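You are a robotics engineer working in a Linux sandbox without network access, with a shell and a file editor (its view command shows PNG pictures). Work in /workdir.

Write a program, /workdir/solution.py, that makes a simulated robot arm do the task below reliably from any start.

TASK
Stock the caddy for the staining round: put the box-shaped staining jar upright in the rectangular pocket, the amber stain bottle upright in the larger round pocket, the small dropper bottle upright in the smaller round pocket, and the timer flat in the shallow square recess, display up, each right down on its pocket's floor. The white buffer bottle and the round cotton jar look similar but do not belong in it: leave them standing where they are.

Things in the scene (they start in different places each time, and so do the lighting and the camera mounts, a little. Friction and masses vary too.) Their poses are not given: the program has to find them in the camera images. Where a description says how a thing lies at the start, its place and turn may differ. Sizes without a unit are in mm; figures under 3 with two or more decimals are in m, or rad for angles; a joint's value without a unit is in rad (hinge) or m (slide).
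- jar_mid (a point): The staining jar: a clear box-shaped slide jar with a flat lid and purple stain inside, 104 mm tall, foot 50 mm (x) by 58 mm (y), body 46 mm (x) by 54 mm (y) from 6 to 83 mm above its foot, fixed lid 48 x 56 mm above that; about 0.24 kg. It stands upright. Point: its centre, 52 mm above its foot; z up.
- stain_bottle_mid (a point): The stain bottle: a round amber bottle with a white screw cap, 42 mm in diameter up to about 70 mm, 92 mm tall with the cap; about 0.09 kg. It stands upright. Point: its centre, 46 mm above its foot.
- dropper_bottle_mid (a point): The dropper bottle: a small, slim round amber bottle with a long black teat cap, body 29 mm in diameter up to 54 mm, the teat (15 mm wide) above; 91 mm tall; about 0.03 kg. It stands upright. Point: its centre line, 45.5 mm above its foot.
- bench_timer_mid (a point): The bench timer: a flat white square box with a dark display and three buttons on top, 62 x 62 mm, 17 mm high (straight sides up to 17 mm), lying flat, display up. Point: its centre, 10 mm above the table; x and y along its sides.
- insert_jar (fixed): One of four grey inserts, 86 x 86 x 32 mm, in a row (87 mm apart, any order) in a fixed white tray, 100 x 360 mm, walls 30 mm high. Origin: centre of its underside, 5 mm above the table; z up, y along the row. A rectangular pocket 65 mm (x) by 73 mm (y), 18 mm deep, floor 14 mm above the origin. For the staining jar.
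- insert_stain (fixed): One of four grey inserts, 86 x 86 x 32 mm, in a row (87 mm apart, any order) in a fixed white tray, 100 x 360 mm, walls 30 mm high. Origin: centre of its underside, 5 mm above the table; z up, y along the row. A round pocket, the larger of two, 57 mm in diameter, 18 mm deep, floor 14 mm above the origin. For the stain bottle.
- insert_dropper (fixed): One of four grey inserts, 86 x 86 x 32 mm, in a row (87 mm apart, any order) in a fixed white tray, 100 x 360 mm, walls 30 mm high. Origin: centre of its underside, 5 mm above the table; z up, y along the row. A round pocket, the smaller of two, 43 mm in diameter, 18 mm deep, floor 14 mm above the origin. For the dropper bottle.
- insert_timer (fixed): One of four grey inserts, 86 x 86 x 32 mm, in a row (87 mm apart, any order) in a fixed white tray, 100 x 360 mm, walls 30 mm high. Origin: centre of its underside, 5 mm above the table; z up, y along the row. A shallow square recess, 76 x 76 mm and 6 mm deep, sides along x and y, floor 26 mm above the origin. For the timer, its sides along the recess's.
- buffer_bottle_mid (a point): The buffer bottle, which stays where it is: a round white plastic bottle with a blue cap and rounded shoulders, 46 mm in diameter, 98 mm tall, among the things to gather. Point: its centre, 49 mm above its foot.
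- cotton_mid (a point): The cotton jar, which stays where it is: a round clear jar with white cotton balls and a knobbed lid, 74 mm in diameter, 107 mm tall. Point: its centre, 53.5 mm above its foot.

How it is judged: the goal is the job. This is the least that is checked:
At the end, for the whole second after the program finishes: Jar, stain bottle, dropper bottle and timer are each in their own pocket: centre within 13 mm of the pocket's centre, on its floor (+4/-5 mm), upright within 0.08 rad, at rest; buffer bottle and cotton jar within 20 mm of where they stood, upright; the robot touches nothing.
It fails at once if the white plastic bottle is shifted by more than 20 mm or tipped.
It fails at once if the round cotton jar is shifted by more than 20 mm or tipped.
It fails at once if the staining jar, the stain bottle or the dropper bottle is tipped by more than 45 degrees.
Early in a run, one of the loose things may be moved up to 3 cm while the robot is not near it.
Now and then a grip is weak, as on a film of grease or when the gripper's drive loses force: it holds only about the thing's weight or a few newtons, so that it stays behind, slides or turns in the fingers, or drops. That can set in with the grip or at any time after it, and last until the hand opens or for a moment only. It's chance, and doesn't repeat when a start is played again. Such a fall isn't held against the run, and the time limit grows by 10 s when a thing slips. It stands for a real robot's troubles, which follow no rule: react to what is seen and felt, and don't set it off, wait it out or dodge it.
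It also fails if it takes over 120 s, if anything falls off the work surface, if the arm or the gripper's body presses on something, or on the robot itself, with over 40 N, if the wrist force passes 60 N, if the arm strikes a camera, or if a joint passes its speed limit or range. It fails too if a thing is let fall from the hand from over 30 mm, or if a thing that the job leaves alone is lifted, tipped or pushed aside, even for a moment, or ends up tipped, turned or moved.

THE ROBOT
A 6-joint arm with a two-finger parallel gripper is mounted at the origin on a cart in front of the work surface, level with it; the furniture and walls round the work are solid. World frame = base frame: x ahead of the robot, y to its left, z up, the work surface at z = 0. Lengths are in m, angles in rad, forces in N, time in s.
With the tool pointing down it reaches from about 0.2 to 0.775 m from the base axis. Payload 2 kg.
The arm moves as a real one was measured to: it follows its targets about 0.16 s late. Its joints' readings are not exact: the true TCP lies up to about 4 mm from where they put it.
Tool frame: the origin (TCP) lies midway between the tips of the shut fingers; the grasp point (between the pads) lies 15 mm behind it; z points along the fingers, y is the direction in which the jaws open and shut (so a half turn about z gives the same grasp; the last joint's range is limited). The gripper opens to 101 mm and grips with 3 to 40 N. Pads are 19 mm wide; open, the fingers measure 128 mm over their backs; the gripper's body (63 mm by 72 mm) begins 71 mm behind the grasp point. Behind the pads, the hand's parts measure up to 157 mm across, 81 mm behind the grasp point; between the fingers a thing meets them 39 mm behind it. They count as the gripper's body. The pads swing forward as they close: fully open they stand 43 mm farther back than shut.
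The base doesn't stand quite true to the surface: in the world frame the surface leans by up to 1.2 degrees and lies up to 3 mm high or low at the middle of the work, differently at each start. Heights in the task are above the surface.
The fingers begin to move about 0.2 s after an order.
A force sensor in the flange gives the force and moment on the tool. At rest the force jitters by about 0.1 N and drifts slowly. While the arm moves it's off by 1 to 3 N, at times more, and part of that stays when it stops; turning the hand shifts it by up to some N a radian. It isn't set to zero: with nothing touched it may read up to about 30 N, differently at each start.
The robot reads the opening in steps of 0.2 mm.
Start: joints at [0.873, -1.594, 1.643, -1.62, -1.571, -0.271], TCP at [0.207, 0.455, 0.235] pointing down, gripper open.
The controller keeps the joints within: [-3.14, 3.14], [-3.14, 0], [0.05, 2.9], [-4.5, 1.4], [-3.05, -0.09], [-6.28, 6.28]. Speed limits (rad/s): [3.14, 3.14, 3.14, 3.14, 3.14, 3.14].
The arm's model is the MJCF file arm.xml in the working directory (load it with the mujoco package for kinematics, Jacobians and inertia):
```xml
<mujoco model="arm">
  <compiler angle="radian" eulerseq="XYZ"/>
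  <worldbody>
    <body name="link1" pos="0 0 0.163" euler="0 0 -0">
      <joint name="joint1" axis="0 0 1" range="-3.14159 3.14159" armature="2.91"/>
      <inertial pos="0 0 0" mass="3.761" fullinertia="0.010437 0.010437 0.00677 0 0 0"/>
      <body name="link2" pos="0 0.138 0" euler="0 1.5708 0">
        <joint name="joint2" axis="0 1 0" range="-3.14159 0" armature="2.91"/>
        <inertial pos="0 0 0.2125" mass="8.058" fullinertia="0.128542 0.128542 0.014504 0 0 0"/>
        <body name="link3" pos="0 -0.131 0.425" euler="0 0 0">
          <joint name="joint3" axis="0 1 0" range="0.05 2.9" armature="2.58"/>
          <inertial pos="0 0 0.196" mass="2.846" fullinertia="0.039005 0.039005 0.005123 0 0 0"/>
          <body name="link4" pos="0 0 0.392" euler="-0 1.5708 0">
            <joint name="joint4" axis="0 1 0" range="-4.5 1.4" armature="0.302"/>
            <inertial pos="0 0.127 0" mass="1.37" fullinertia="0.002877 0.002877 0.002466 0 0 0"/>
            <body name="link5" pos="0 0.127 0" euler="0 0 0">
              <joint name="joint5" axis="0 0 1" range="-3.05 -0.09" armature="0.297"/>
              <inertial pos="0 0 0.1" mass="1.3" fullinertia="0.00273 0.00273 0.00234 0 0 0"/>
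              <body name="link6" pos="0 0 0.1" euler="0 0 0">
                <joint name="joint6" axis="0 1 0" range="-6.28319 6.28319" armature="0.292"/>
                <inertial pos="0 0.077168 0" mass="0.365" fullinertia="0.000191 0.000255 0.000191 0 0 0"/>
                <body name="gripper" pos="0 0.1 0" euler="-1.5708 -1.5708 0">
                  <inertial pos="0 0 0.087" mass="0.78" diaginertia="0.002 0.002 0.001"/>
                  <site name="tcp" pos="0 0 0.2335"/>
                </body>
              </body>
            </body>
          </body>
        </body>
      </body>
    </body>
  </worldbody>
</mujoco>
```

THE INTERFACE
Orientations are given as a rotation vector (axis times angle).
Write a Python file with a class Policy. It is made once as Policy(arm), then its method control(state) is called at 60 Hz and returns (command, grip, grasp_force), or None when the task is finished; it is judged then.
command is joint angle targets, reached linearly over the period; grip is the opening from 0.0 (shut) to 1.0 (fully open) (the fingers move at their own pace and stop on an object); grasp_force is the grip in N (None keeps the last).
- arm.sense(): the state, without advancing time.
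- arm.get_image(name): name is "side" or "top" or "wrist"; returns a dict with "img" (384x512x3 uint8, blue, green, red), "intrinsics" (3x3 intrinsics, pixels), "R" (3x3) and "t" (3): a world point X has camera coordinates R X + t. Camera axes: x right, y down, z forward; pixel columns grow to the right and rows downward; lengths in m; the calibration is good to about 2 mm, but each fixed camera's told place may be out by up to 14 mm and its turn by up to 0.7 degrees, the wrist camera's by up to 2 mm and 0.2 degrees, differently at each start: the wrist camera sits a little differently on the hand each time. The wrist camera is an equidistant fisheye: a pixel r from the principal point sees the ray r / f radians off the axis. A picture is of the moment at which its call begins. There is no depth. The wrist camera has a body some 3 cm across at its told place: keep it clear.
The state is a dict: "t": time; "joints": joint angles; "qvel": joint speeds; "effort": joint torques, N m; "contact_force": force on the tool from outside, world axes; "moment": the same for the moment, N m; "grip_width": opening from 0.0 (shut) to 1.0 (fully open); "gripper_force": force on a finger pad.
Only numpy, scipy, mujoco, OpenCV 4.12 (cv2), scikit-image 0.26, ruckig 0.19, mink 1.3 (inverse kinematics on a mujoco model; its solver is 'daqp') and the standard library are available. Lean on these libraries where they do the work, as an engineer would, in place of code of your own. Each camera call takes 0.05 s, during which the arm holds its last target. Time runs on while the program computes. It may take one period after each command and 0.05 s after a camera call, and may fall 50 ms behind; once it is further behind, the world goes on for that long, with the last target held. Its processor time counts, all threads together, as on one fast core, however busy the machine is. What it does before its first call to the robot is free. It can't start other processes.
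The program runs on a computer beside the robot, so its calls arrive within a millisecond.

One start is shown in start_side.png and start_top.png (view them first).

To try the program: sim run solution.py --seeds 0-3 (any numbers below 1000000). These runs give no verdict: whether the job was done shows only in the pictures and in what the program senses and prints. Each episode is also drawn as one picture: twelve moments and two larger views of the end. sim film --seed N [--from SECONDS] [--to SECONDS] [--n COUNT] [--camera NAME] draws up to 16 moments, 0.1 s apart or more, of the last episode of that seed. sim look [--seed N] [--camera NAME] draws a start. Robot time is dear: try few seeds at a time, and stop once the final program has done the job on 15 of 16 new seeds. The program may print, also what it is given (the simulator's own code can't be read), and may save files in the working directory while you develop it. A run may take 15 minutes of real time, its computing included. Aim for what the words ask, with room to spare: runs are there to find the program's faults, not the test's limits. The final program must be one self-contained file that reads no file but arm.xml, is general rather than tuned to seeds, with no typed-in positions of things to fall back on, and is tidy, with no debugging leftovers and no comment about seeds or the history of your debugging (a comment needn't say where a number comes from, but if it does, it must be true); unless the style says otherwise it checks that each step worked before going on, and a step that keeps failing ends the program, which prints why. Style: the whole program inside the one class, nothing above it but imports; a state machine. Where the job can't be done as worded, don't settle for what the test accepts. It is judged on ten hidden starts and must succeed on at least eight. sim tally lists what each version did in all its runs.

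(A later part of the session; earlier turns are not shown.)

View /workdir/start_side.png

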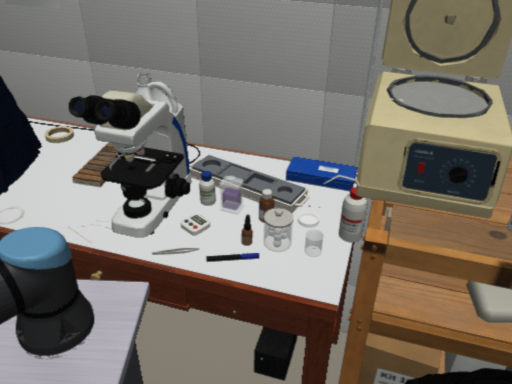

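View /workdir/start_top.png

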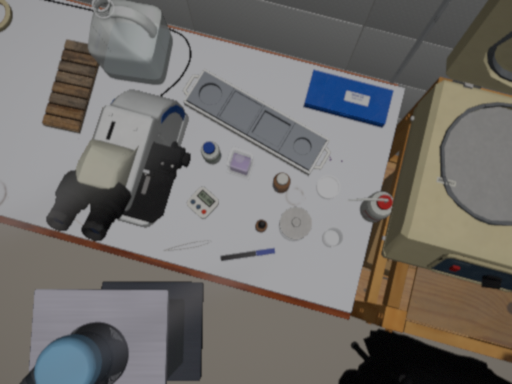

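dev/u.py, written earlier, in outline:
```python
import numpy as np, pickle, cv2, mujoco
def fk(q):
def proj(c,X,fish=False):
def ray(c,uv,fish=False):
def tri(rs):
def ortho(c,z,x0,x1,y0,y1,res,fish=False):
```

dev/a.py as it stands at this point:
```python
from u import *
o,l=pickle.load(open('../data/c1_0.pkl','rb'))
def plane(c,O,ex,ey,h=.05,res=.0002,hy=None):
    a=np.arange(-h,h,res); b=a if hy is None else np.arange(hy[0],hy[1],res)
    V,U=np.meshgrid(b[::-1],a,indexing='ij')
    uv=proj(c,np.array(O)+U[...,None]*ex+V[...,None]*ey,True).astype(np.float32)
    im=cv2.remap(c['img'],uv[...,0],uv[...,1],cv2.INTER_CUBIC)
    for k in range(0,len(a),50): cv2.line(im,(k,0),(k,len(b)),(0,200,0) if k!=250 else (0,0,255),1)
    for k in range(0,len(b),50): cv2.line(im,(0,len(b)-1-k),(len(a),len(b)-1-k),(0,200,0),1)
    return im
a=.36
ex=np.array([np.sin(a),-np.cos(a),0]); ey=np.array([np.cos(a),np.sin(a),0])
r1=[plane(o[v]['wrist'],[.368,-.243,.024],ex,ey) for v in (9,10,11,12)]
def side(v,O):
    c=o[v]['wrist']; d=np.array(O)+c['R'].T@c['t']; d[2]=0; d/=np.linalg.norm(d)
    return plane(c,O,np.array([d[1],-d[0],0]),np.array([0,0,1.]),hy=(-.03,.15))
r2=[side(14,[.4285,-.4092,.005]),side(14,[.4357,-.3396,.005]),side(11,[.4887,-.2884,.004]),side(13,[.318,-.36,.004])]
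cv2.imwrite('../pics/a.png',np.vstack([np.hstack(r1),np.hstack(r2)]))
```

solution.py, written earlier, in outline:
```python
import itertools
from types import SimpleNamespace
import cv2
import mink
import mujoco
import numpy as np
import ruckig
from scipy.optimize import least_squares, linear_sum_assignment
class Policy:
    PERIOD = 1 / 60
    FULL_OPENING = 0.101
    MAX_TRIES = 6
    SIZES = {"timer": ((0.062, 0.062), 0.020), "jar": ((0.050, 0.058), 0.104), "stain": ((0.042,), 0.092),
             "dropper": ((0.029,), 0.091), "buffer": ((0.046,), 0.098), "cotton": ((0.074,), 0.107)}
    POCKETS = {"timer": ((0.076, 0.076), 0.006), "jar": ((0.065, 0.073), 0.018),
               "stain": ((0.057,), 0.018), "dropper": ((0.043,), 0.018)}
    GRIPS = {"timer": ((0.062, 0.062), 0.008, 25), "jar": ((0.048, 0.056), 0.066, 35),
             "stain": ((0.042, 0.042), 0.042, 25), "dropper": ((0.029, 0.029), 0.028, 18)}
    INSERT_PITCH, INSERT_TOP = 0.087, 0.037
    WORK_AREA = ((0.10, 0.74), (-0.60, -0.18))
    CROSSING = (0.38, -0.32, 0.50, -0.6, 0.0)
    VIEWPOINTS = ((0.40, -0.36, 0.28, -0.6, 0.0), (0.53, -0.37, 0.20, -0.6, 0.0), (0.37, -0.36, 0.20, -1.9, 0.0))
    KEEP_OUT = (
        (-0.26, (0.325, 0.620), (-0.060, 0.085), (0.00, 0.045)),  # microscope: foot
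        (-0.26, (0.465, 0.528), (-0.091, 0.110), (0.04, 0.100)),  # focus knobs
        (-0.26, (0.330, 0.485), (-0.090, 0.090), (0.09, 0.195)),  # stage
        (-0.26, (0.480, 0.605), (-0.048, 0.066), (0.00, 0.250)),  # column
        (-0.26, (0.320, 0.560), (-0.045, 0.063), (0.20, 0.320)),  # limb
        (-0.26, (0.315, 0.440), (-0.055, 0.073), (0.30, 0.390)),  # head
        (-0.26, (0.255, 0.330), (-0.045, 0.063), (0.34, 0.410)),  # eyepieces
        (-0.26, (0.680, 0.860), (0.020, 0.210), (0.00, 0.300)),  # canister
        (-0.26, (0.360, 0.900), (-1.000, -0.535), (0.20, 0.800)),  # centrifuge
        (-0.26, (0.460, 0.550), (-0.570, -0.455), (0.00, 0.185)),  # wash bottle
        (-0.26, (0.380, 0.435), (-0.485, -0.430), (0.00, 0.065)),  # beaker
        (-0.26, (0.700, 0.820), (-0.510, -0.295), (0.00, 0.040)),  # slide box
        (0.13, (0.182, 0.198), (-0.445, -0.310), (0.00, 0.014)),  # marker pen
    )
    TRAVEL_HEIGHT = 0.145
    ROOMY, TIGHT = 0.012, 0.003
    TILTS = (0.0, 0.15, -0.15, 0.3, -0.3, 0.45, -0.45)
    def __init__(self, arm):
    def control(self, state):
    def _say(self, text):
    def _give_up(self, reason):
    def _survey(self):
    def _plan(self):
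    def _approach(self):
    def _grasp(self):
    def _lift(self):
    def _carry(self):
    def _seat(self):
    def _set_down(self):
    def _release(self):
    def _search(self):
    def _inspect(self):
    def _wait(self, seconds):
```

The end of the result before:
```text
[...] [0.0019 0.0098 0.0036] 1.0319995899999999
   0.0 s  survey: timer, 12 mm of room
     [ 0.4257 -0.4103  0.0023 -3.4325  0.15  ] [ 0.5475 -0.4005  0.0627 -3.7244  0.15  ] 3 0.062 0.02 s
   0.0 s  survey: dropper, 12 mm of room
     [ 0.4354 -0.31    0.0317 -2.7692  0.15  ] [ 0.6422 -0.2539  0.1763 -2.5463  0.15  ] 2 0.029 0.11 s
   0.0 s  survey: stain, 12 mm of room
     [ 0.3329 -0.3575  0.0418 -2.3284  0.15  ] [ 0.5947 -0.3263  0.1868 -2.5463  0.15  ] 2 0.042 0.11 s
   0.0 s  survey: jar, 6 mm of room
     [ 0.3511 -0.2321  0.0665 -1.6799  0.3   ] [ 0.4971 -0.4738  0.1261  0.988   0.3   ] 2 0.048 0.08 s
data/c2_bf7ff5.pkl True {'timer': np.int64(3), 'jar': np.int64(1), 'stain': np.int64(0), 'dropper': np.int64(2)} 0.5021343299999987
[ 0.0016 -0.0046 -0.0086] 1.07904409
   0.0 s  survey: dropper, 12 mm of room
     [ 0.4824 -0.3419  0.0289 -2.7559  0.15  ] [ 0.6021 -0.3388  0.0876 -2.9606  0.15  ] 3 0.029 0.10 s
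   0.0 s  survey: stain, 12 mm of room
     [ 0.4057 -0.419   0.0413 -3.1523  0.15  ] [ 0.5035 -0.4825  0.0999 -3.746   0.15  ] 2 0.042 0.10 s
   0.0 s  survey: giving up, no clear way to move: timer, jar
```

```bash
cd /workdir/dev; cat > t5.py <<'E'
from u import *
import glob,time,sys,os
os.chdir('/workdir'); sys.path.insert(0,'/workdir')
import solution
def worst(P,q):
    if q is None: return 'noIK'
    P._tool(q); r=sorted((mujoco.mj_geomDistance(P.model,P.data,a,b,.05,None),a,b) for a in P.moving for b in P.standing)[0]
    return '%d %s/%s'%(r[0]*1000,P.model.geom(r[1]).name or P.model.body(P.model.geom_bodyid[r[1]]).name+'_%d'%r[1],P.model.geom(r[2]).name or r[2])
for f in sorted(glob.glob('data/c2_*'))[1:6]:
    P=solution.Policy(None); P.sensed={'t':0}
    o,l=pickle.load(open(f,'rb'))
    V=[P._make_view(d['wrist'],P._tool(d['st']['joints']),.101) for d in o[2:]]
    P._find_tray(V); P.things={n:P._locate(n,V,free_height=True) for n in P.SIZES}; P._fit_table(); print(f,P.slots)
    for n in ('timer','jar'):
      for nm,pose in (('pick',P.things[n]),('place',P._pocket(n,P.tray))):
        print(n,nm,pose[:3,3])
        for i in range(4):
            row=[]
            for tilt in (-.3,-.15,0,.15,.3):
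                w=P.GRIPS[n][0][1-i%2]; h=P._hand_for(n,pose[:3,3],P._yaw(pose)+i*np.pi/2,tilt,w); P._arrange(w+.018,ignore=(n,'tray') if nm=='place' else (n,))
                row.append('%-20s'%worst(P,P._solve(h)))
            print('   %5.2f'%h[3],*row)
print([(i,P.model.geom(i).name) for i in range(P.model.ngeom)])
E
OMP_NUM_THREADS=1 python t5.py
```

```text
data/c2_160b83.pkl {'timer': np.int64(1), 'jar': np.int64(2), 'stain': np.int64(0), 'dropper': np.int64(3)}
timer pick [ 0.385  -0.4129  0.0049]
   -4.85 -13 hand4/cotton     -4 hand4/cotton      -4 hand4/jar         -18 hand4/jar        -31 hand4/jar       
   -3.28 1 hand7/stain        10 hand7/stain       14 hand1/jar         1 hand0/jar          -12 hand0/jar       
   -1.71 -31 hand7/jar        -18 hand7/jar        -4 hand7/jar         -4 hand7/cotton      -13 hand7/cotton    
   -0.14 -12 hand0/jar        0 hand2/jar          0 hand4/jar          10 hand4/stain       0 hand7/jar         
timer place [ 0.5559 -0.416   0.034 ]
   -0.59 22 link2_20/13       7 link2_20/13        -14 link2_20/13      -42 link2_20/13      -72 link2_20/13     
    0.98 -22 link2_20/13      -17 link2_20/13      -14 link2_20/13      -13 link2_20/13      -15 link2_20/13     
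   -3.74 -72 link2_20/13      -42 link2_20/13      -14 link2_20/13      7 link2_20/13        22 link2_20/13      
   -2.16 -15 link2_20/13      -13 link2_20/13      -14 link2_20/13      -17 link2_20/13      -22 link2_20/13     
jar pick [ 0.331  -0.3659  0.0054]
   -0.17 0 hand6/cotton       0 hand6/cotton       0 hand6/cotton       0 hand6/cotton       2 hand6/cotton      
   -4.89 32 hand4/cotton      40 hand4/cotton      46 hand6/stain       30 link5_24/12       -9 link5_24/12      
   -3.32 2 hand3/cotton       0 hand3/cotton       0 hand3/cotton       0 hand3/cotton       0 hand3/cotton      
   -1.75 -9 link5_24/12       30 link5_24/12       46 hand3/stain       40 hand7/cotton      32 hand7/cotton     
jar place [ 0.6046 -0.3439  0.0217]
   -0.59 5 link5_24/12        27 link2_20/13       1 link2_20/13        -31 link2_20/13      -68 link2_20/13     
    0.98 -4 link2_20/13       0 link2_20/13        1 link2_20/13        1 link2_20/13        0 link2_20/13       
   -3.74 -68 link2_20/13      -31 link2_20/13      1 link2_20/13        27 link2_20/13       5 link5_24/12       
   -2.16 0 link2_20/13        1 link2_20/13        1 link2_20/13        0 link2_20/13        -4 link2_20/13      
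data/c2_4b6db0.pkl {'timer': np.int64(2), 'jar': np.int64(3), 'stain': np.int64(1), 'dropper': np.int64(0)}
timer pick [ 0.4404 -0.3454 -0.0019]
   -4.82 -6 hand0/jar         8 hand0/jar          14 hand4/stain       -4 gripper_26/9      -34 link5_24/12     
   -3.25 0 hand3/jar          0 hand2/jar          0 hand4/jar          -9 hand4/jar         -17 hand4/jar       
   -1.68 -34 link5_24/12      2 link5_24/12        0 hand0/jar          8 hand0/jar          -6 hand0/jar        
   -0.10 -17 hand7/jar        -9 hand7/jar         0 hand7/jar          0 hand5/tray         0 hand6/tray        
timer place [ 0.599  -0.3406  0.0308]
   -0.58 -2 link5_24/11       15 link2_20/13       -7 link2_20/13       -37 link2_20/13      -69 link2_20/13     
    0.99 -13 link2_20/13      -9 link2_20/13       -7 link2_20/13       -8 link2_20/13       -13 link5_24/11     
   -3.72 -69 link2_20/13      -37 link2_20/13      -7 link2_20/13       15 link2_20/13       -2 link5_24/11      
   -2.15 -13 link5_24/11      -8 link2_20/13       -7 link2_20/13       -9 link2_20/13       -13 link2_20/13     
jar pick [ 0.3949 -0.4199 -0.0027]
    0.37 15 hand3/stain       17 hand3/stain       20 hand3/stain       23 hand2/stain       24 hand2/stain      
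   -4.34 -1 hand3/cotton      -1 hand3/cotton      -1 hand3/cotton      0 hand3/cotton       2 hand3/cotton      
   -2.77 24 hand5/stain       23 hand5/stain       20 hand6/stain       17 hand6/stain       15 hand6/stain      
   -1.20 2 hand6/cotton       0 hand6/cotton       -1 hand6/cotton      -1 hand6/cotton      -1 hand6/cotton     
jar place [ 0.6468 -0.2677  0.0198]
   -0.58 -7 link5_24/11       0 hand4/14           7 link2_20/13        -29 link2_20/13      -59 link2_20/13     
    0.99 3 link2_20/13        6 link2_20/13        -2 gripper_26/14     -24 gripper_26/14    -44 gripper_26/14   
   -3.72 -59 link2_20/13      -29 link2_20/13      -13 gripper_26/10    -20 gripper_26/10    -26 gripper_26/10   
   -2.15 0 hand1/14           8 link2_20/13        7 link2_20/13        6 link2_20/13        3 link2_20/13       
data/c2_6414d4.pkl {'timer': np.int64(3), 'jar': np.int64(2), 'stain': np.int64(1), 'dropper': np.int64(0)}
timer pick [ 0.3149 -0.3275  0.0006]
   -3.51 14 hand7/stain       15 hand7/stain       18 hand7/stain       23 hand7/stain       30 hand7/stain      
   -1.94 -33 link5_24/12      1 link5_24/12        20 hand5/19          19 hand5/19          0 hand1/jar         
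   -0.37 30 hand4/stain       23 hand4/stain       18 hand4/stain       15 hand4/stain       0 hand6/jar         
    1.20 18 hand7/jar         19 hand2/19          20 hand2/19          1 link5_24/12        -33 link5_24/12     
timer place [ 0.634  -0.2681  0.032 ]
   -0.61 -55 link5_24/11      -28 link5_24/11      -5 link5_24/11       -30 link2_20/13      -58 link2_20/13     
    0.96 -1 link2_20/13       0 link2_20/13        -5 link5_24/11       -18 gripper_26/14    -37 gripper_26/14   
   -3.75 -58 link2_20/13      -30 link2_20/13      -12 gripper_26/10    -28 link5_24/11      -55 link5_24/11     
   -2.18 -8 link6_25/14       -3 link5_24/11       -5 link5_24/11       0 link2_20/13        -1 link2_20/13      
jar pick [ 0.3737 -0.4389  0.001 ]
    0.95 31 link2_20/13       38 link2_20/13       38 hand5/tray        38 hand5/tray        38 hand5/tray       
   -3.76 4 link2_20/13        27 link2_20/13       45 link2_20/13       50 link2_20/timer    50 link2_20/timer   
   -2.19 38 hand2/tray        38 hand2/tray        38 hand2/tray        25 gripper_26/16     19 gripper_26/16    
   -0.62 50 link2_20/timer    50 link2_20/timer    45 link2_20/13       27 link2_20/13       4 link2_20/13       
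jar place [ 0.5839 -0.3393  0.0202]
   -0.61 -8 link5_24/12       29 link5_24/12       13 link2_20/13       -17 link2_20/13      -55 link2_20/13     
    0.96 7 link2_20/13        12 link2_20/13       14 link2_20/13       14 link2_20/13       12 link2_20/13      
   -3.75 -55 link2_20/13      -17 link2_20/13      13 link2_20/13       29 link5_24/12       -8 link5_24/12      
   -2.18 12 link2_20/13       14 link2_20/13       14 link2_20/13       12 link2_20/13       7 link2_20/13       
data/c2_714827.pkl {'timer': np.int64(0), 'jar': np.int64(3), 'stain': np.int64(1), 'dropper': np.int64(2)}
timer pick [ 0.3114 -0.3584 -0.0001]
   -1.42 2 hand4/jar          2 hand4/stain        -6 hand4/stain       -13 hand4/stain      -13 hand4/stain     
    0.15 -5 hand7/cotton      -5 hand7/cotton      -5 hand7/cotton      -5 hand7/cotton      -2 hand7/cotton     
   -4.57 -13 hand7/stain      -13 hand7/stain      -6 hand7/stain       0 hand5/jar          2 hand7/jar         
   -2.99 -2 hand4/cotton      -5 hand4/cotton      -5 hand4/cotton      -5 hand4/cotton      -5 hand4/cotton     
timer place [ 0.5118 -0.4966  0.0318]
   -0.51 8 link2_20/13        -5 link2_20/13       -26 link2_20/13      -54 link2_20/13      -55 link2_20/13     
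    1.06 -40 link2_20/13      -32 link2_20/13      -26 link2_20/13      -22 link2_20/13      -21 link2_20/13     
   -3.65 -55 link2_20/13      -54 link2_20/13      -26 link2_20/13      -5 link2_20/13       8 link2_20/13       
   -2.08 -21 link2_20/13      -22 link2_20/13      -26 link2_20/13      -32 link2_20/13      -40 link2_20/13     
jar pick [ 0.3969 -0.2912 -0.0012]
   -0.50 -17 link5_24/13      -13 link5_24/12      1 link5_24/12        11 hand5/stain       8 hand5/stain       
    1.07 29 hand7/stain       32 gripper_26/9      1 link5_24/12        -35 link5_24/12      -68 link5_24/12     
   -3.64 8 hand2/stain        11 hand2/stain       1 link5_24/12        -13 link5_24/12      -17 link5_24/13     
   -2.07 -68 link5_24/12      -35 link5_24/12      1 link5_24/12        35 hand4/stain       29 hand4/stain      
jar place [ 0.6391 -0.2689  0.0176]
   -0.51 -9 link5_24/11       17 link5_24/11       10 link2_20/13       -24 link2_20/13      -59 link2_20/13     
    1.06 2 link2_20/13        7 link2_20/13        -1 gripper_26/14     -24 gripper_26/14    -44 gripper_26/14   
   -3.65 -59 link2_20/13      -24 link2_20/13      -3 gripper_26/10     -9 gripper_26/10     -14 gripper_26/10   
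   -2.08 0 hand6/10           14 link2_20/13       11 link2_20/13       7 link2_20/13        2 link2_20/13       
data/c2_93493e.pkl {'timer': np.int64(0), 'jar': np.int64(1), 'stain': np.int64(3), 'dropper': np.int64(2)}
timer pick [ 0.5065 -0.2649  0.004 ]
   -0.70 -60 link5_24/11      -52 link5_24/12      -29 link5_24/12      0 hand2/tray         0 hand3/10          
    0.87 0 hand2/10           -9 gripper_26/10     -29 link5_24/12      -37 link5_24/11      -46 link5_24/11     
   -3.84 0 hand4/tray         -14 gripper_26/9     -32 gripper_26/9     -52 link5_24/12      -60 link5_24/11     
   -2.27 -46 link5_24/11      -37 link5_24/11      -29 link5_24/12      0 hand1/10           9 hand5/8           
timer place [ 0.4989 -0.4904  0.0361]
   -0.57 15 link2_20/13       2 link2_20/13        -18 link2_20/13      -44 link2_20/13      -59 link2_20/13     
    1.01 -29 link2_20/13      -22 link2_20/13      -18 link2_20/13      -14 link2_20/13      -14 link2_20/13     
   -3.71 -59 link2_20/13      -44 link2_20/13      -18 link2_20/13      2 link2_20/13        15 link2_20/13      
   -2.14 -14 link2_20/13      -14 link2_20/13      -18 link2_20/13      -22 link2_20/13      -29 link2_20/13     
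jar pick [ 0.3163 -0.3555  0.0059]
   -0.07 11 hand6/cotton      11 hand6/cotton      11 hand6/cotton      12 hand6/cotton      14 hand6/cotton     
   -4.78 42 hand0/cotton      50 link2_20/timer    50 link2_20/timer    23 link5_24/12       -10 link5_24/12     
   -3.21 14 hand3/cotton      12 hand3/cotton      11 hand3/cotton      11 hand3/cotton      11 hand3/cotton     
   -1.64 -10 link5_24/12      23 link5_24/12       50 link2_20/timer    50 link2_20/timer    42 hand0/cotton     
jar place [ 0.5455 -0.417   0.0236]
   -0.57 41 link2_20/13       24 link2_20/13       1 link2_20/13        -27 link2_20/13      -63 link2_20/13     
    1.01 -9 link2_20/13       -2 link2_20/13       2 link2_20/13        5 link2_20/13        5 link2_20/13       
   -3.71 -63 link2_20/13      -27 link2_20/13      1 link2_20/13        24 link2_20/13       41 link2_20/13      
   -2.14 5 link2_20/13        5 link2_20/13        2 link2_20/13        -2 link2_20/13       -9 link2_20/13      
[(0, 'timer'), (1, 'jar'), (2, 'stain'), (3, 'dropper'), (4, 'buffer'), (5, 'cotton'), (6, 'tray'), (7, ''), (8, ''), (9, ''), (10, ''), (11, ''), (12, ''), (13, ''), (14, ''), (15, ''), (16, ''), (17, ''), (18, ''), (19, ''), (20, ''), (21, ''), (22, ''), (23, ''), (24, ''), (25, ''), (26, ''), (27, 'hand0'), (28, 'hand1'), (29, 'hand2'), (30, 'hand3'), (31, 'hand4'), (32, 'hand5'), (33, 'hand6'), (34, 'hand7'), (35, 'held timer'), (36, 'held jar'), (37, 'held stain'), (38, 'held dropper'), (39, 'held buffer'), (40, 'held cotton'), (41, 'held tray')]
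```

```bash
cd /workdir/dev; cat > a.py <<'E'
from u import *
print(mujoco.__version__)
o,l=pickle.load(open('../data/c1_0.pkl','rb'))
a=-0.26; Rm=np.array([[np.cos(a),-np.sin(a),0],[np.sin(a),np.cos(a),0],[0,0,1]])
def cyl(im,c,A,B,r,col,fish,k=2,n=4,sh=(0,0)):
    d=(B-A)/np.linalg.norm(B-A); e=np.cross(d,[.3,.2,1]); e/=np.linalg.norm(e); f=np.cross(d,e); t=np.linspace(0,6.2832,40)
    for C in np.linspace(A,B,n):
        cv2.polylines(im,[np.int32((proj(c,C+r*(np.outer(np.cos(t),e)+np.outer(np.sin(t),f)),fish)+.5+sh)*k)],False,col,1)
def W(b,p): i=M.body(b).id; return D.xpos[i]+D.xmat[i].reshape(3,3)@np.array(p,float)
ims=[]
for v,n in ((2,'wrist'),(3,'wrist'),(4,'wrist'),(1,'wrist'),(14,'top'),(14,'side')):
    c=o[v][n]; im=cv2.resize(c['img'],None,fx=2,fy=2,interpolation=cv2.INTER_CUBIC); im=np.uint8(255*(im/255.)**.6); fk(o[v]['st']['joints']); F=n=='wrist'
    cyl(im,c,W('link2',(0,0,.08)),W('link2',(0,0,.36)),.05,(0,0,255),F)
    if not F:
        cyl(im,c,W('link3',(0,0,.08)),W('link3',(0,0,.39)),.04,(0,0,255),F)
        cyl(im,c,W('link4',(0,-.055,0)),W('link4',(0,.12,0)),.04,(0,255,0),F)
        cyl(im,c,W('link5',(0,0,-.055)),W('link5',(0,0,.1)),.04,(255,0,0),F)
        cyl(im,c,W('link6',(0,-.055,0)),W('link6',(0,.1,0)),.04,(0,255,255),F)
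    for vv in (-.0226,.042):
        cyl(im,c,Rm@[.268,vv,.385],Rm@[.325,vv,.352],.019,(0,255,0),F,n=3)
        cyl(im,c,Rm@[.315,vv,.352],Rm@[.345,vv,.335],.031,(0,255,255),F,n=2)
    ims.append(im[:640])
cv2.imwrite('../pics/a.png',np.vstack([np.hstack(ims[0:2]),np.hstack(ims[2:4]),np.hstack(ims[4:6])]))
m=mujoco.MjModel.from_xml_string('<mujoco><worldbody><geom type="box" size=".025 .029 .052"/><geom type="cylinder" size=".025 .052"/><body><freejoint/><geom type="box" size=".01 .007 .016"/></body></worldbody></mujoco>'); d=mujoco.MjData(m)
g=np.random.default_rng(0); U=np.array([p for p in __import__('itertools').product(*[np.linspace(-1,1,15)]*3)])*[.01,.007,.016]; bad=[0,0]
for i in range(3000):
    d.qpos[:3]=g.uniform(-.07,.07,3); a,b=g.uniform(0,6),g.choice([0,.15,.3]); d.qpos[3:]=[np.cos(a)*np.cos(b/2),-np.sin(a)*np.sin(b/2),np.cos(a)*np.sin(b/2),np.sin(a)*np.cos(b/2)]; mujoco.mj_kinematics(m,d)
    X=U@d.geom_xmat[2].reshape(3,3).T+d.geom_xpos[2]
    t=[np.linalg.norm(np.maximum(np.abs(X)-[.025,.029,.052],0),axis=1).min(),np.hypot(np.maximum(np.hypot(X[:,0],X[:,1])-.025,0),np.maximum(abs(X[:,2])-.052,0)).min()]
    for k in (0,1):
        r=mujoco.mj_geomDistance(m,d,2,k,.03,None)
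        if abs(max(r,0)-min(t[k],.03))>.002:
            bad[k]+=1
            if bad[k]<6: print(k,r,t[k])
print(bad)
E
python a.py
```

View /workdir/pics/a.png

```text
3.10.0
0 0.0 0.01057340637539011
0 0.0 0.0068021595871475375
0 0.0 0.0025640933195394365
0 0.0 0.0068235536549582365
0 0.0 0.003911514724330385
[99, 0]
```

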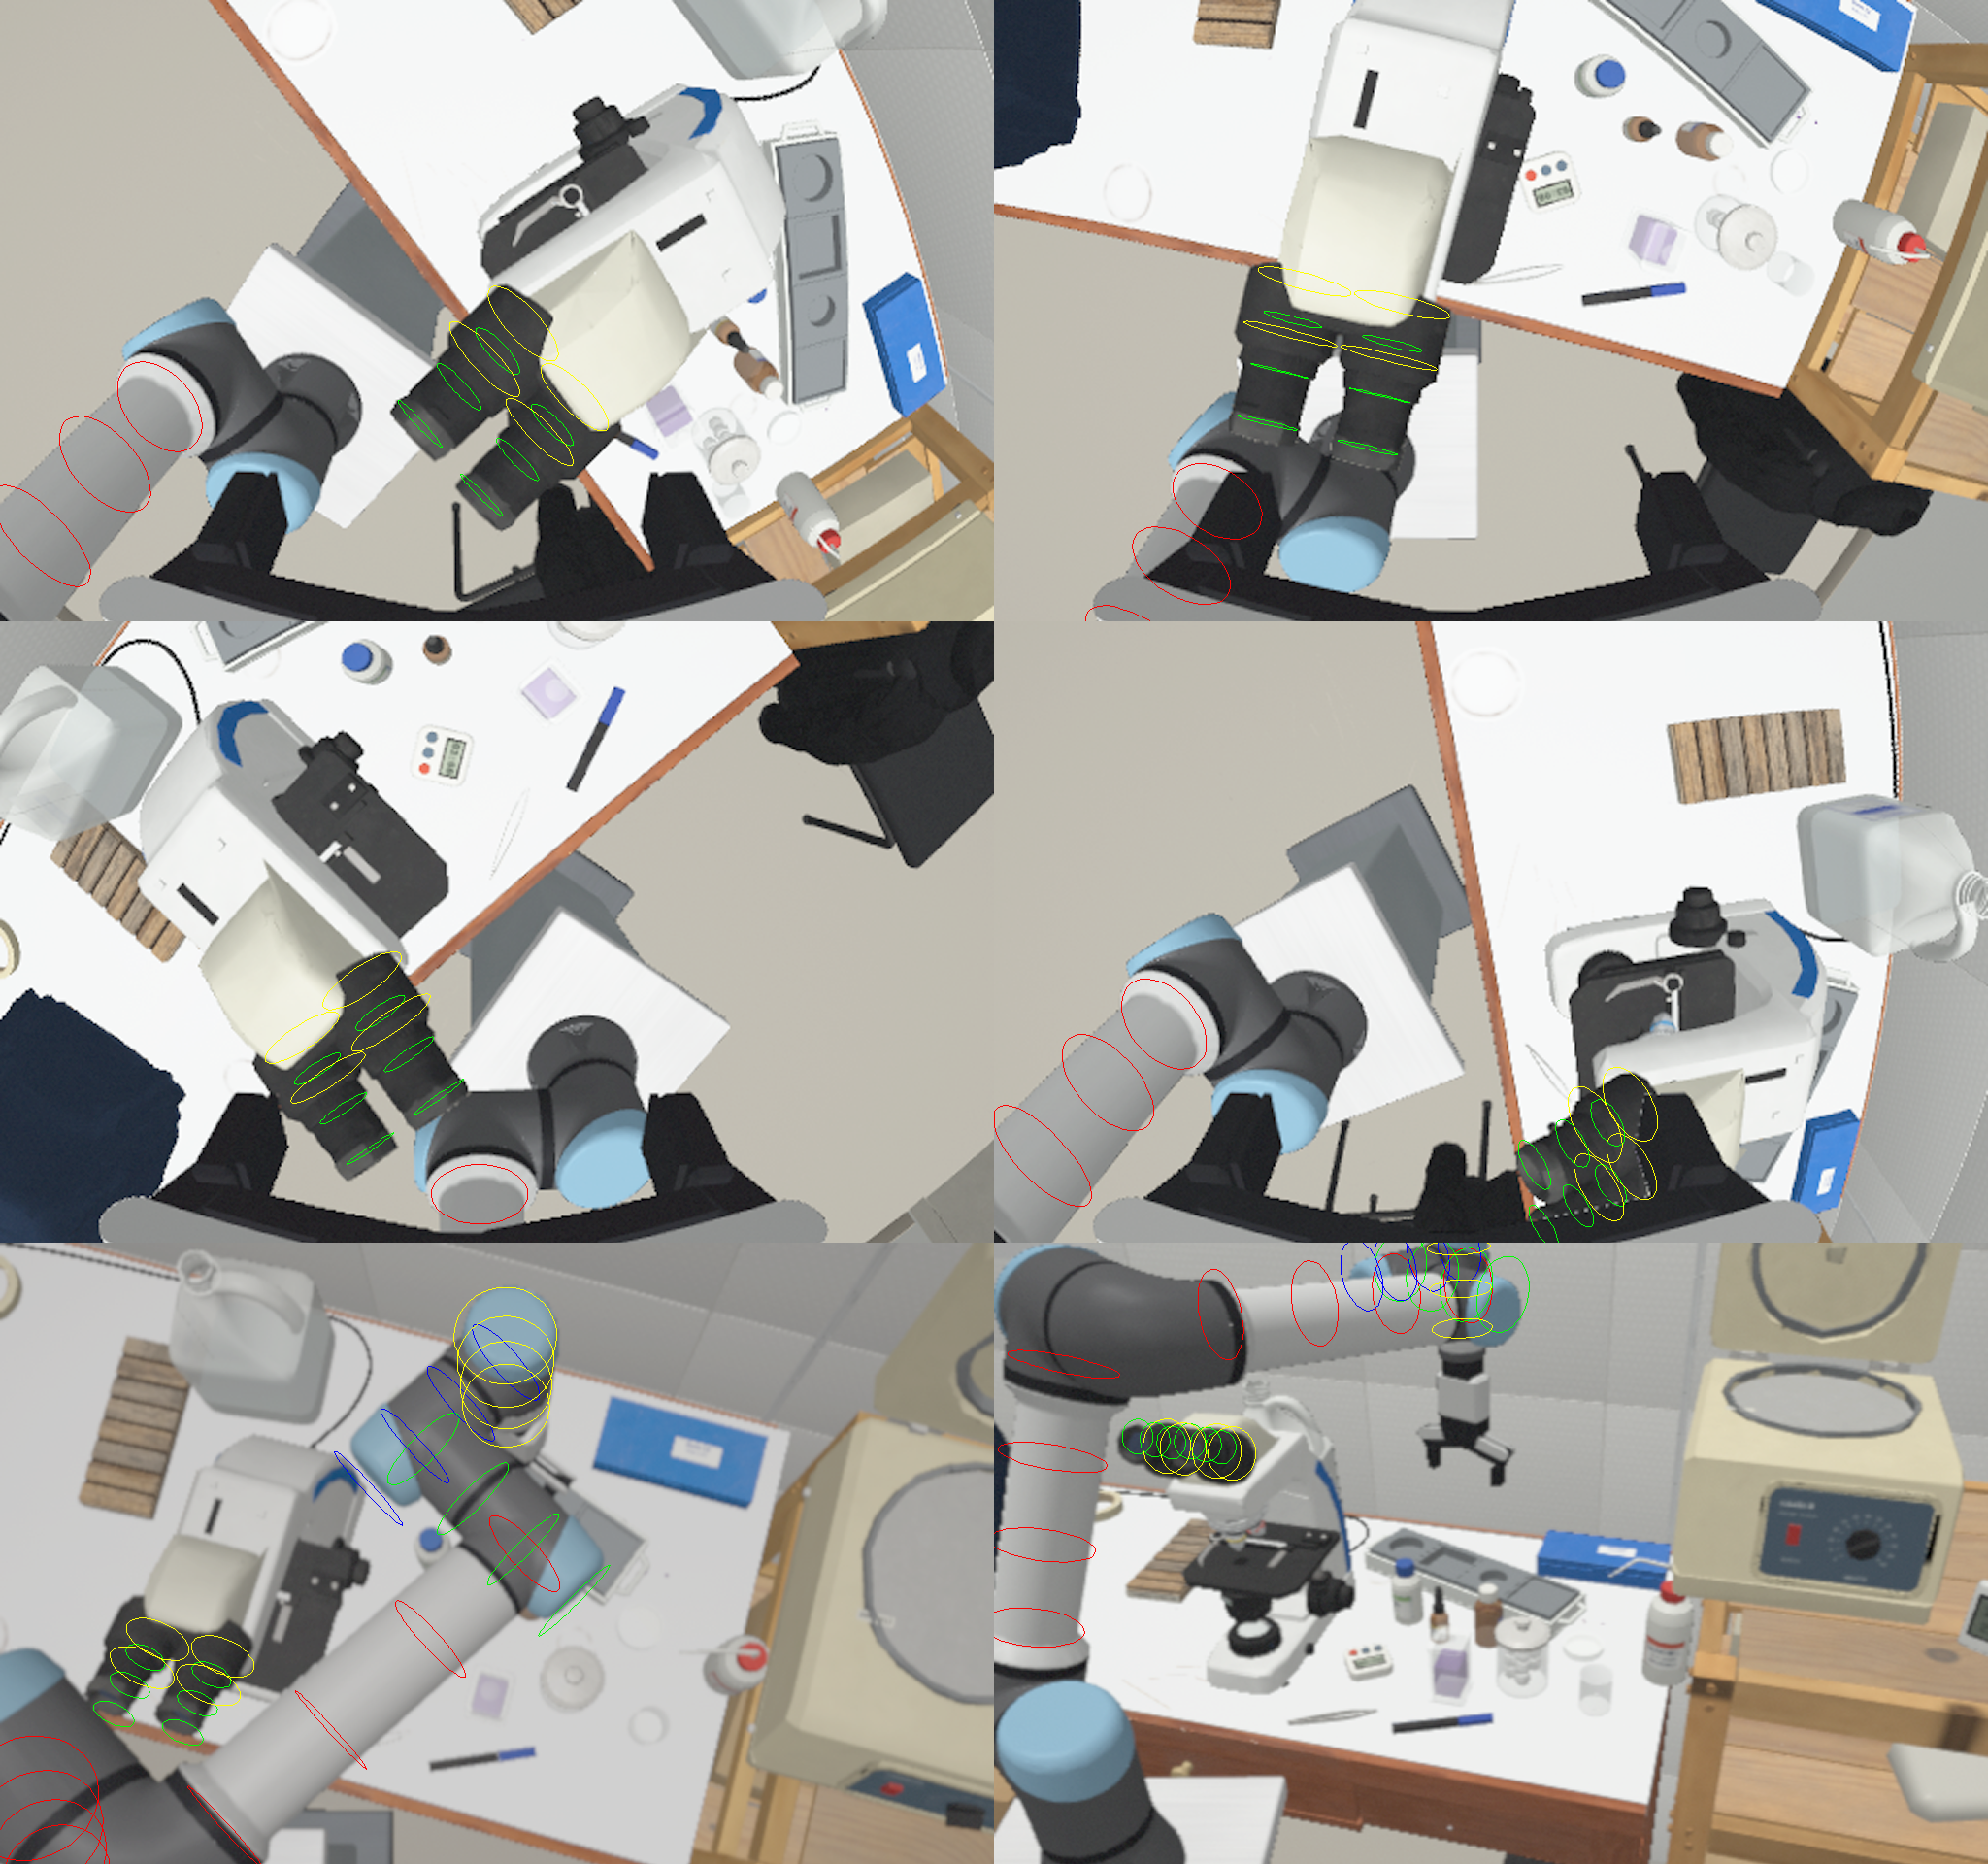

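```bash
cd /workdir/dev; cat > a.py <<'E'
from u import *
import glob,sys,os,itertools
os.chdir('/workdir'); sys.path.insert(0,'/workdir')
import solution
a=-0.26; Rm=np.array([[np.cos(a),-np.sin(a),0],[np.sin(a),np.cos(a),0],[0,0,1]])
def plane(f,ids):
    P=solution.Policy(None); o,l=pickle.load(open(f,'rb'))
    V=[P._make_view(o[i]['wrist'],P._tool(o[i]['st']['joints']),.101) for i in ids]
    P._find_tray(V); P.things={n:P._locate(n,V,free_height=True) for n in P.SIZES}; P._fit_table(); return P.table,o
tb,o=plane('data/c1_0.pkl',(7,8,10)); print(tb,tb@[1,.45,-.1])
ims=[]
for v in (5,6,7,14):
    c=o[v]['wrist']; Z,U=np.meshgrid(np.arange(.43,0,-.001),np.arange(.65,.22,-.001),indexing='ij')
    uv=proj(c,np.stack([U,U*0-.042,Z],-1)@Rm.T,True).astype(np.float32)
    im=cv2.remap(c['img'],uv[...,0],uv[...,1],cv2.INTER_CUBIC)
    for z in np.arange(0,.43,.05): cv2.line(im,(0,int((.43-z)*1000)),(430,int((.43-z)*1000)),(0,200,0)); cv2.putText(im,'%.2f'%z,(0,int((.43-z)*1000)),0,.35,(0,0,255))
    for z in np.arange(.25,.66,.05): cv2.line(im,(int((.65-z)*1000),0),(int((.65-z)*1000),430),(0,200,0)); cv2.putText(im,'%.2f'%z,(int((.65-z)*1000),10),0,.35,(0,0,255))
    ims.append(im)
cv2.imwrite('pics/a.png',cv2.resize(np.vstack([np.hstack(ims[:2]),np.hstack(ims[2:])]),None,fx=1.6,fy=1.6))
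for f in sorted(glob.glob('data/c2_*')):
    t,o=plane(f,(2,3,4)); c=o[1]['wrist']; g=c['img'].mean(2); 
    uv=proj(c,[.457,-.0906,.319],True).astype(int); w=g[uv[1]-18:uv[1]+18,uv[0]-14:uv[0]+14]<110
    n,lab,st,ce=cv2.connectedComponentsWithStats(np.uint8(w)); k=1+np.argmax(st[1:,4]); O,d=ray(c,ce[k]+uv-[14,18],True)
    z=.314+t@[1,.457,-.09]; X=O+d*(z-O[2])/d[2]; print(X[:2],'unleaned',X[:2]+t[1:]*.314,t[1:])
for kind,flag in (('box','enable'),('box','disable'),('mesh','enable')):
    V=lambda s:' '.join(str(x) for p in itertools.product((-1,1),repeat=3) for x in np.array(p)*s)
    G=lambda n,s:f'<geom type="box" size="{s}"/>' if kind=='box' else f'<geom type="mesh" mesh="{n}"/>'
    m=mujoco.MjModel.from_xml_string(f'<mujoco><option><flag nativeccd="{flag}"/></option><asset><mesh name="a" vertex="{V([.025,.029,.052])}"/><mesh name="b" vertex="{V([.01,.007,.016])}"/></asset><worldbody>{G("a",".025 .029 .052")}<geom type="cylinder" size=".025 .052"/><body><freejoint/>{G("b",".01 .007 .016")}</body></worldbody></mujoco>'); d=mujoco.MjData(m)
    for dm in (.03,.012,1.):
      g=np.random.default_rng(0); U=np.array([p for p in itertools.product(*[np.linspace(-1,1,15)]*3)])*[.01,.007,.016]; bad=[0,0];over=[0,0]
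      for i in range(2000):
        d.qpos[:3]=g.uniform(-.07,.07,3); a,b=g.uniform(0,6),g.choice([0,.15,.3]); d.qpos[3:]=[np.cos(a)*np.cos(b/2),-np.sin(a)*np.sin(b/2),np.cos(a)*np.sin(b/2),np.sin(a)*np.cos(b/2)]; mujoco.mj_kinematics(m,d)
        X=U@d.xmat[1].reshape(3,3).T+d.xpos[1]
        t=[np.linalg.norm(np.maximum(np.abs(X)-[.025,.029,.052],0),axis=1).min(),np.hypot(np.maximum(np.hypot(X[:,0],X[:,1])-.025,0),np.maximum(abs(X[:,2])-.052,0)).min()]
        for k in (0,1):
            r=mujoco.mj_geomDistance(m,d,2,k,dm,None); e=min(max(r,0),.012)-min(t[k],.012)
            bad[k]+=e<-.002; over[k]+=e>.002
      print(kind,flag,dm,bad,over)
E
OMP_NUM_THREADS=1 python a.py
```

View /workdir/pics/a.png

```text
[ 0.0046  0.0038 -0.0012] 0.0064216130677199204
[ 0.4592 -0.0905] unleaned [ 0.4573 -0.0918] [-0.006  -0.0042]
[ 0.4611 -0.0908] unleaned [ 0.4579 -0.0911] [-0.01   -0.0008]
[ 0.4583 -0.0943] unleaned [ 0.4611 -0.0927] [0.0089 0.0053]
[ 0.4526 -0.0911] unleaned [ 0.453  -0.0921] [ 0.0013 -0.0033]
[ 0.4616 -0.0883] unleaned [ 0.4608 -0.0924] [-0.0026 -0.0129]
[ 0.4614 -0.0904] unleaned [ 0.4592 -0.0921] [-0.0071 -0.0053]
[ 0.4536 -0.0933] unleaned [ 0.4567 -0.0921] [0.0098 0.0036]
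[ 0.4609 -0.0886] unleaned [ 0.4595 -0.0913] [-0.0046 -0.0086]
box enable 0.03 [np.int64(62), np.int64(0)] [np.int64(0), np.int64(0)]
box enable 0.012 [np.int64(29), np.int64(0)] [np.int64(0), np.int64(0)]
box enable 1.0 [np.int64(68), np.int64(0)] [np.int64(0), np.int64(0)]
box disable 0.03 [np.int64(22), np.int64(102)] [np.int64(22), np.int64(0)]
box disable 0.012 [np.int64(20), np.int64(24)] [np.int64(8), np.int64(0)]
box disable 1.0 [np.int64(20), np.int64(634)] [np.int64(22), np.int64(0)]
mesh enable 0.03 [np.int64(49), np.int64(0)] [np.int64(0), np.int64(0)]
mesh enable 0.012 [np.int64(22), np.int64(0)] [np.int64(0), np.int64(0)]
mesh enable 1.0 [np.int64(54), np.int64(0)] [np.int64(0), np.int64(0)]
```

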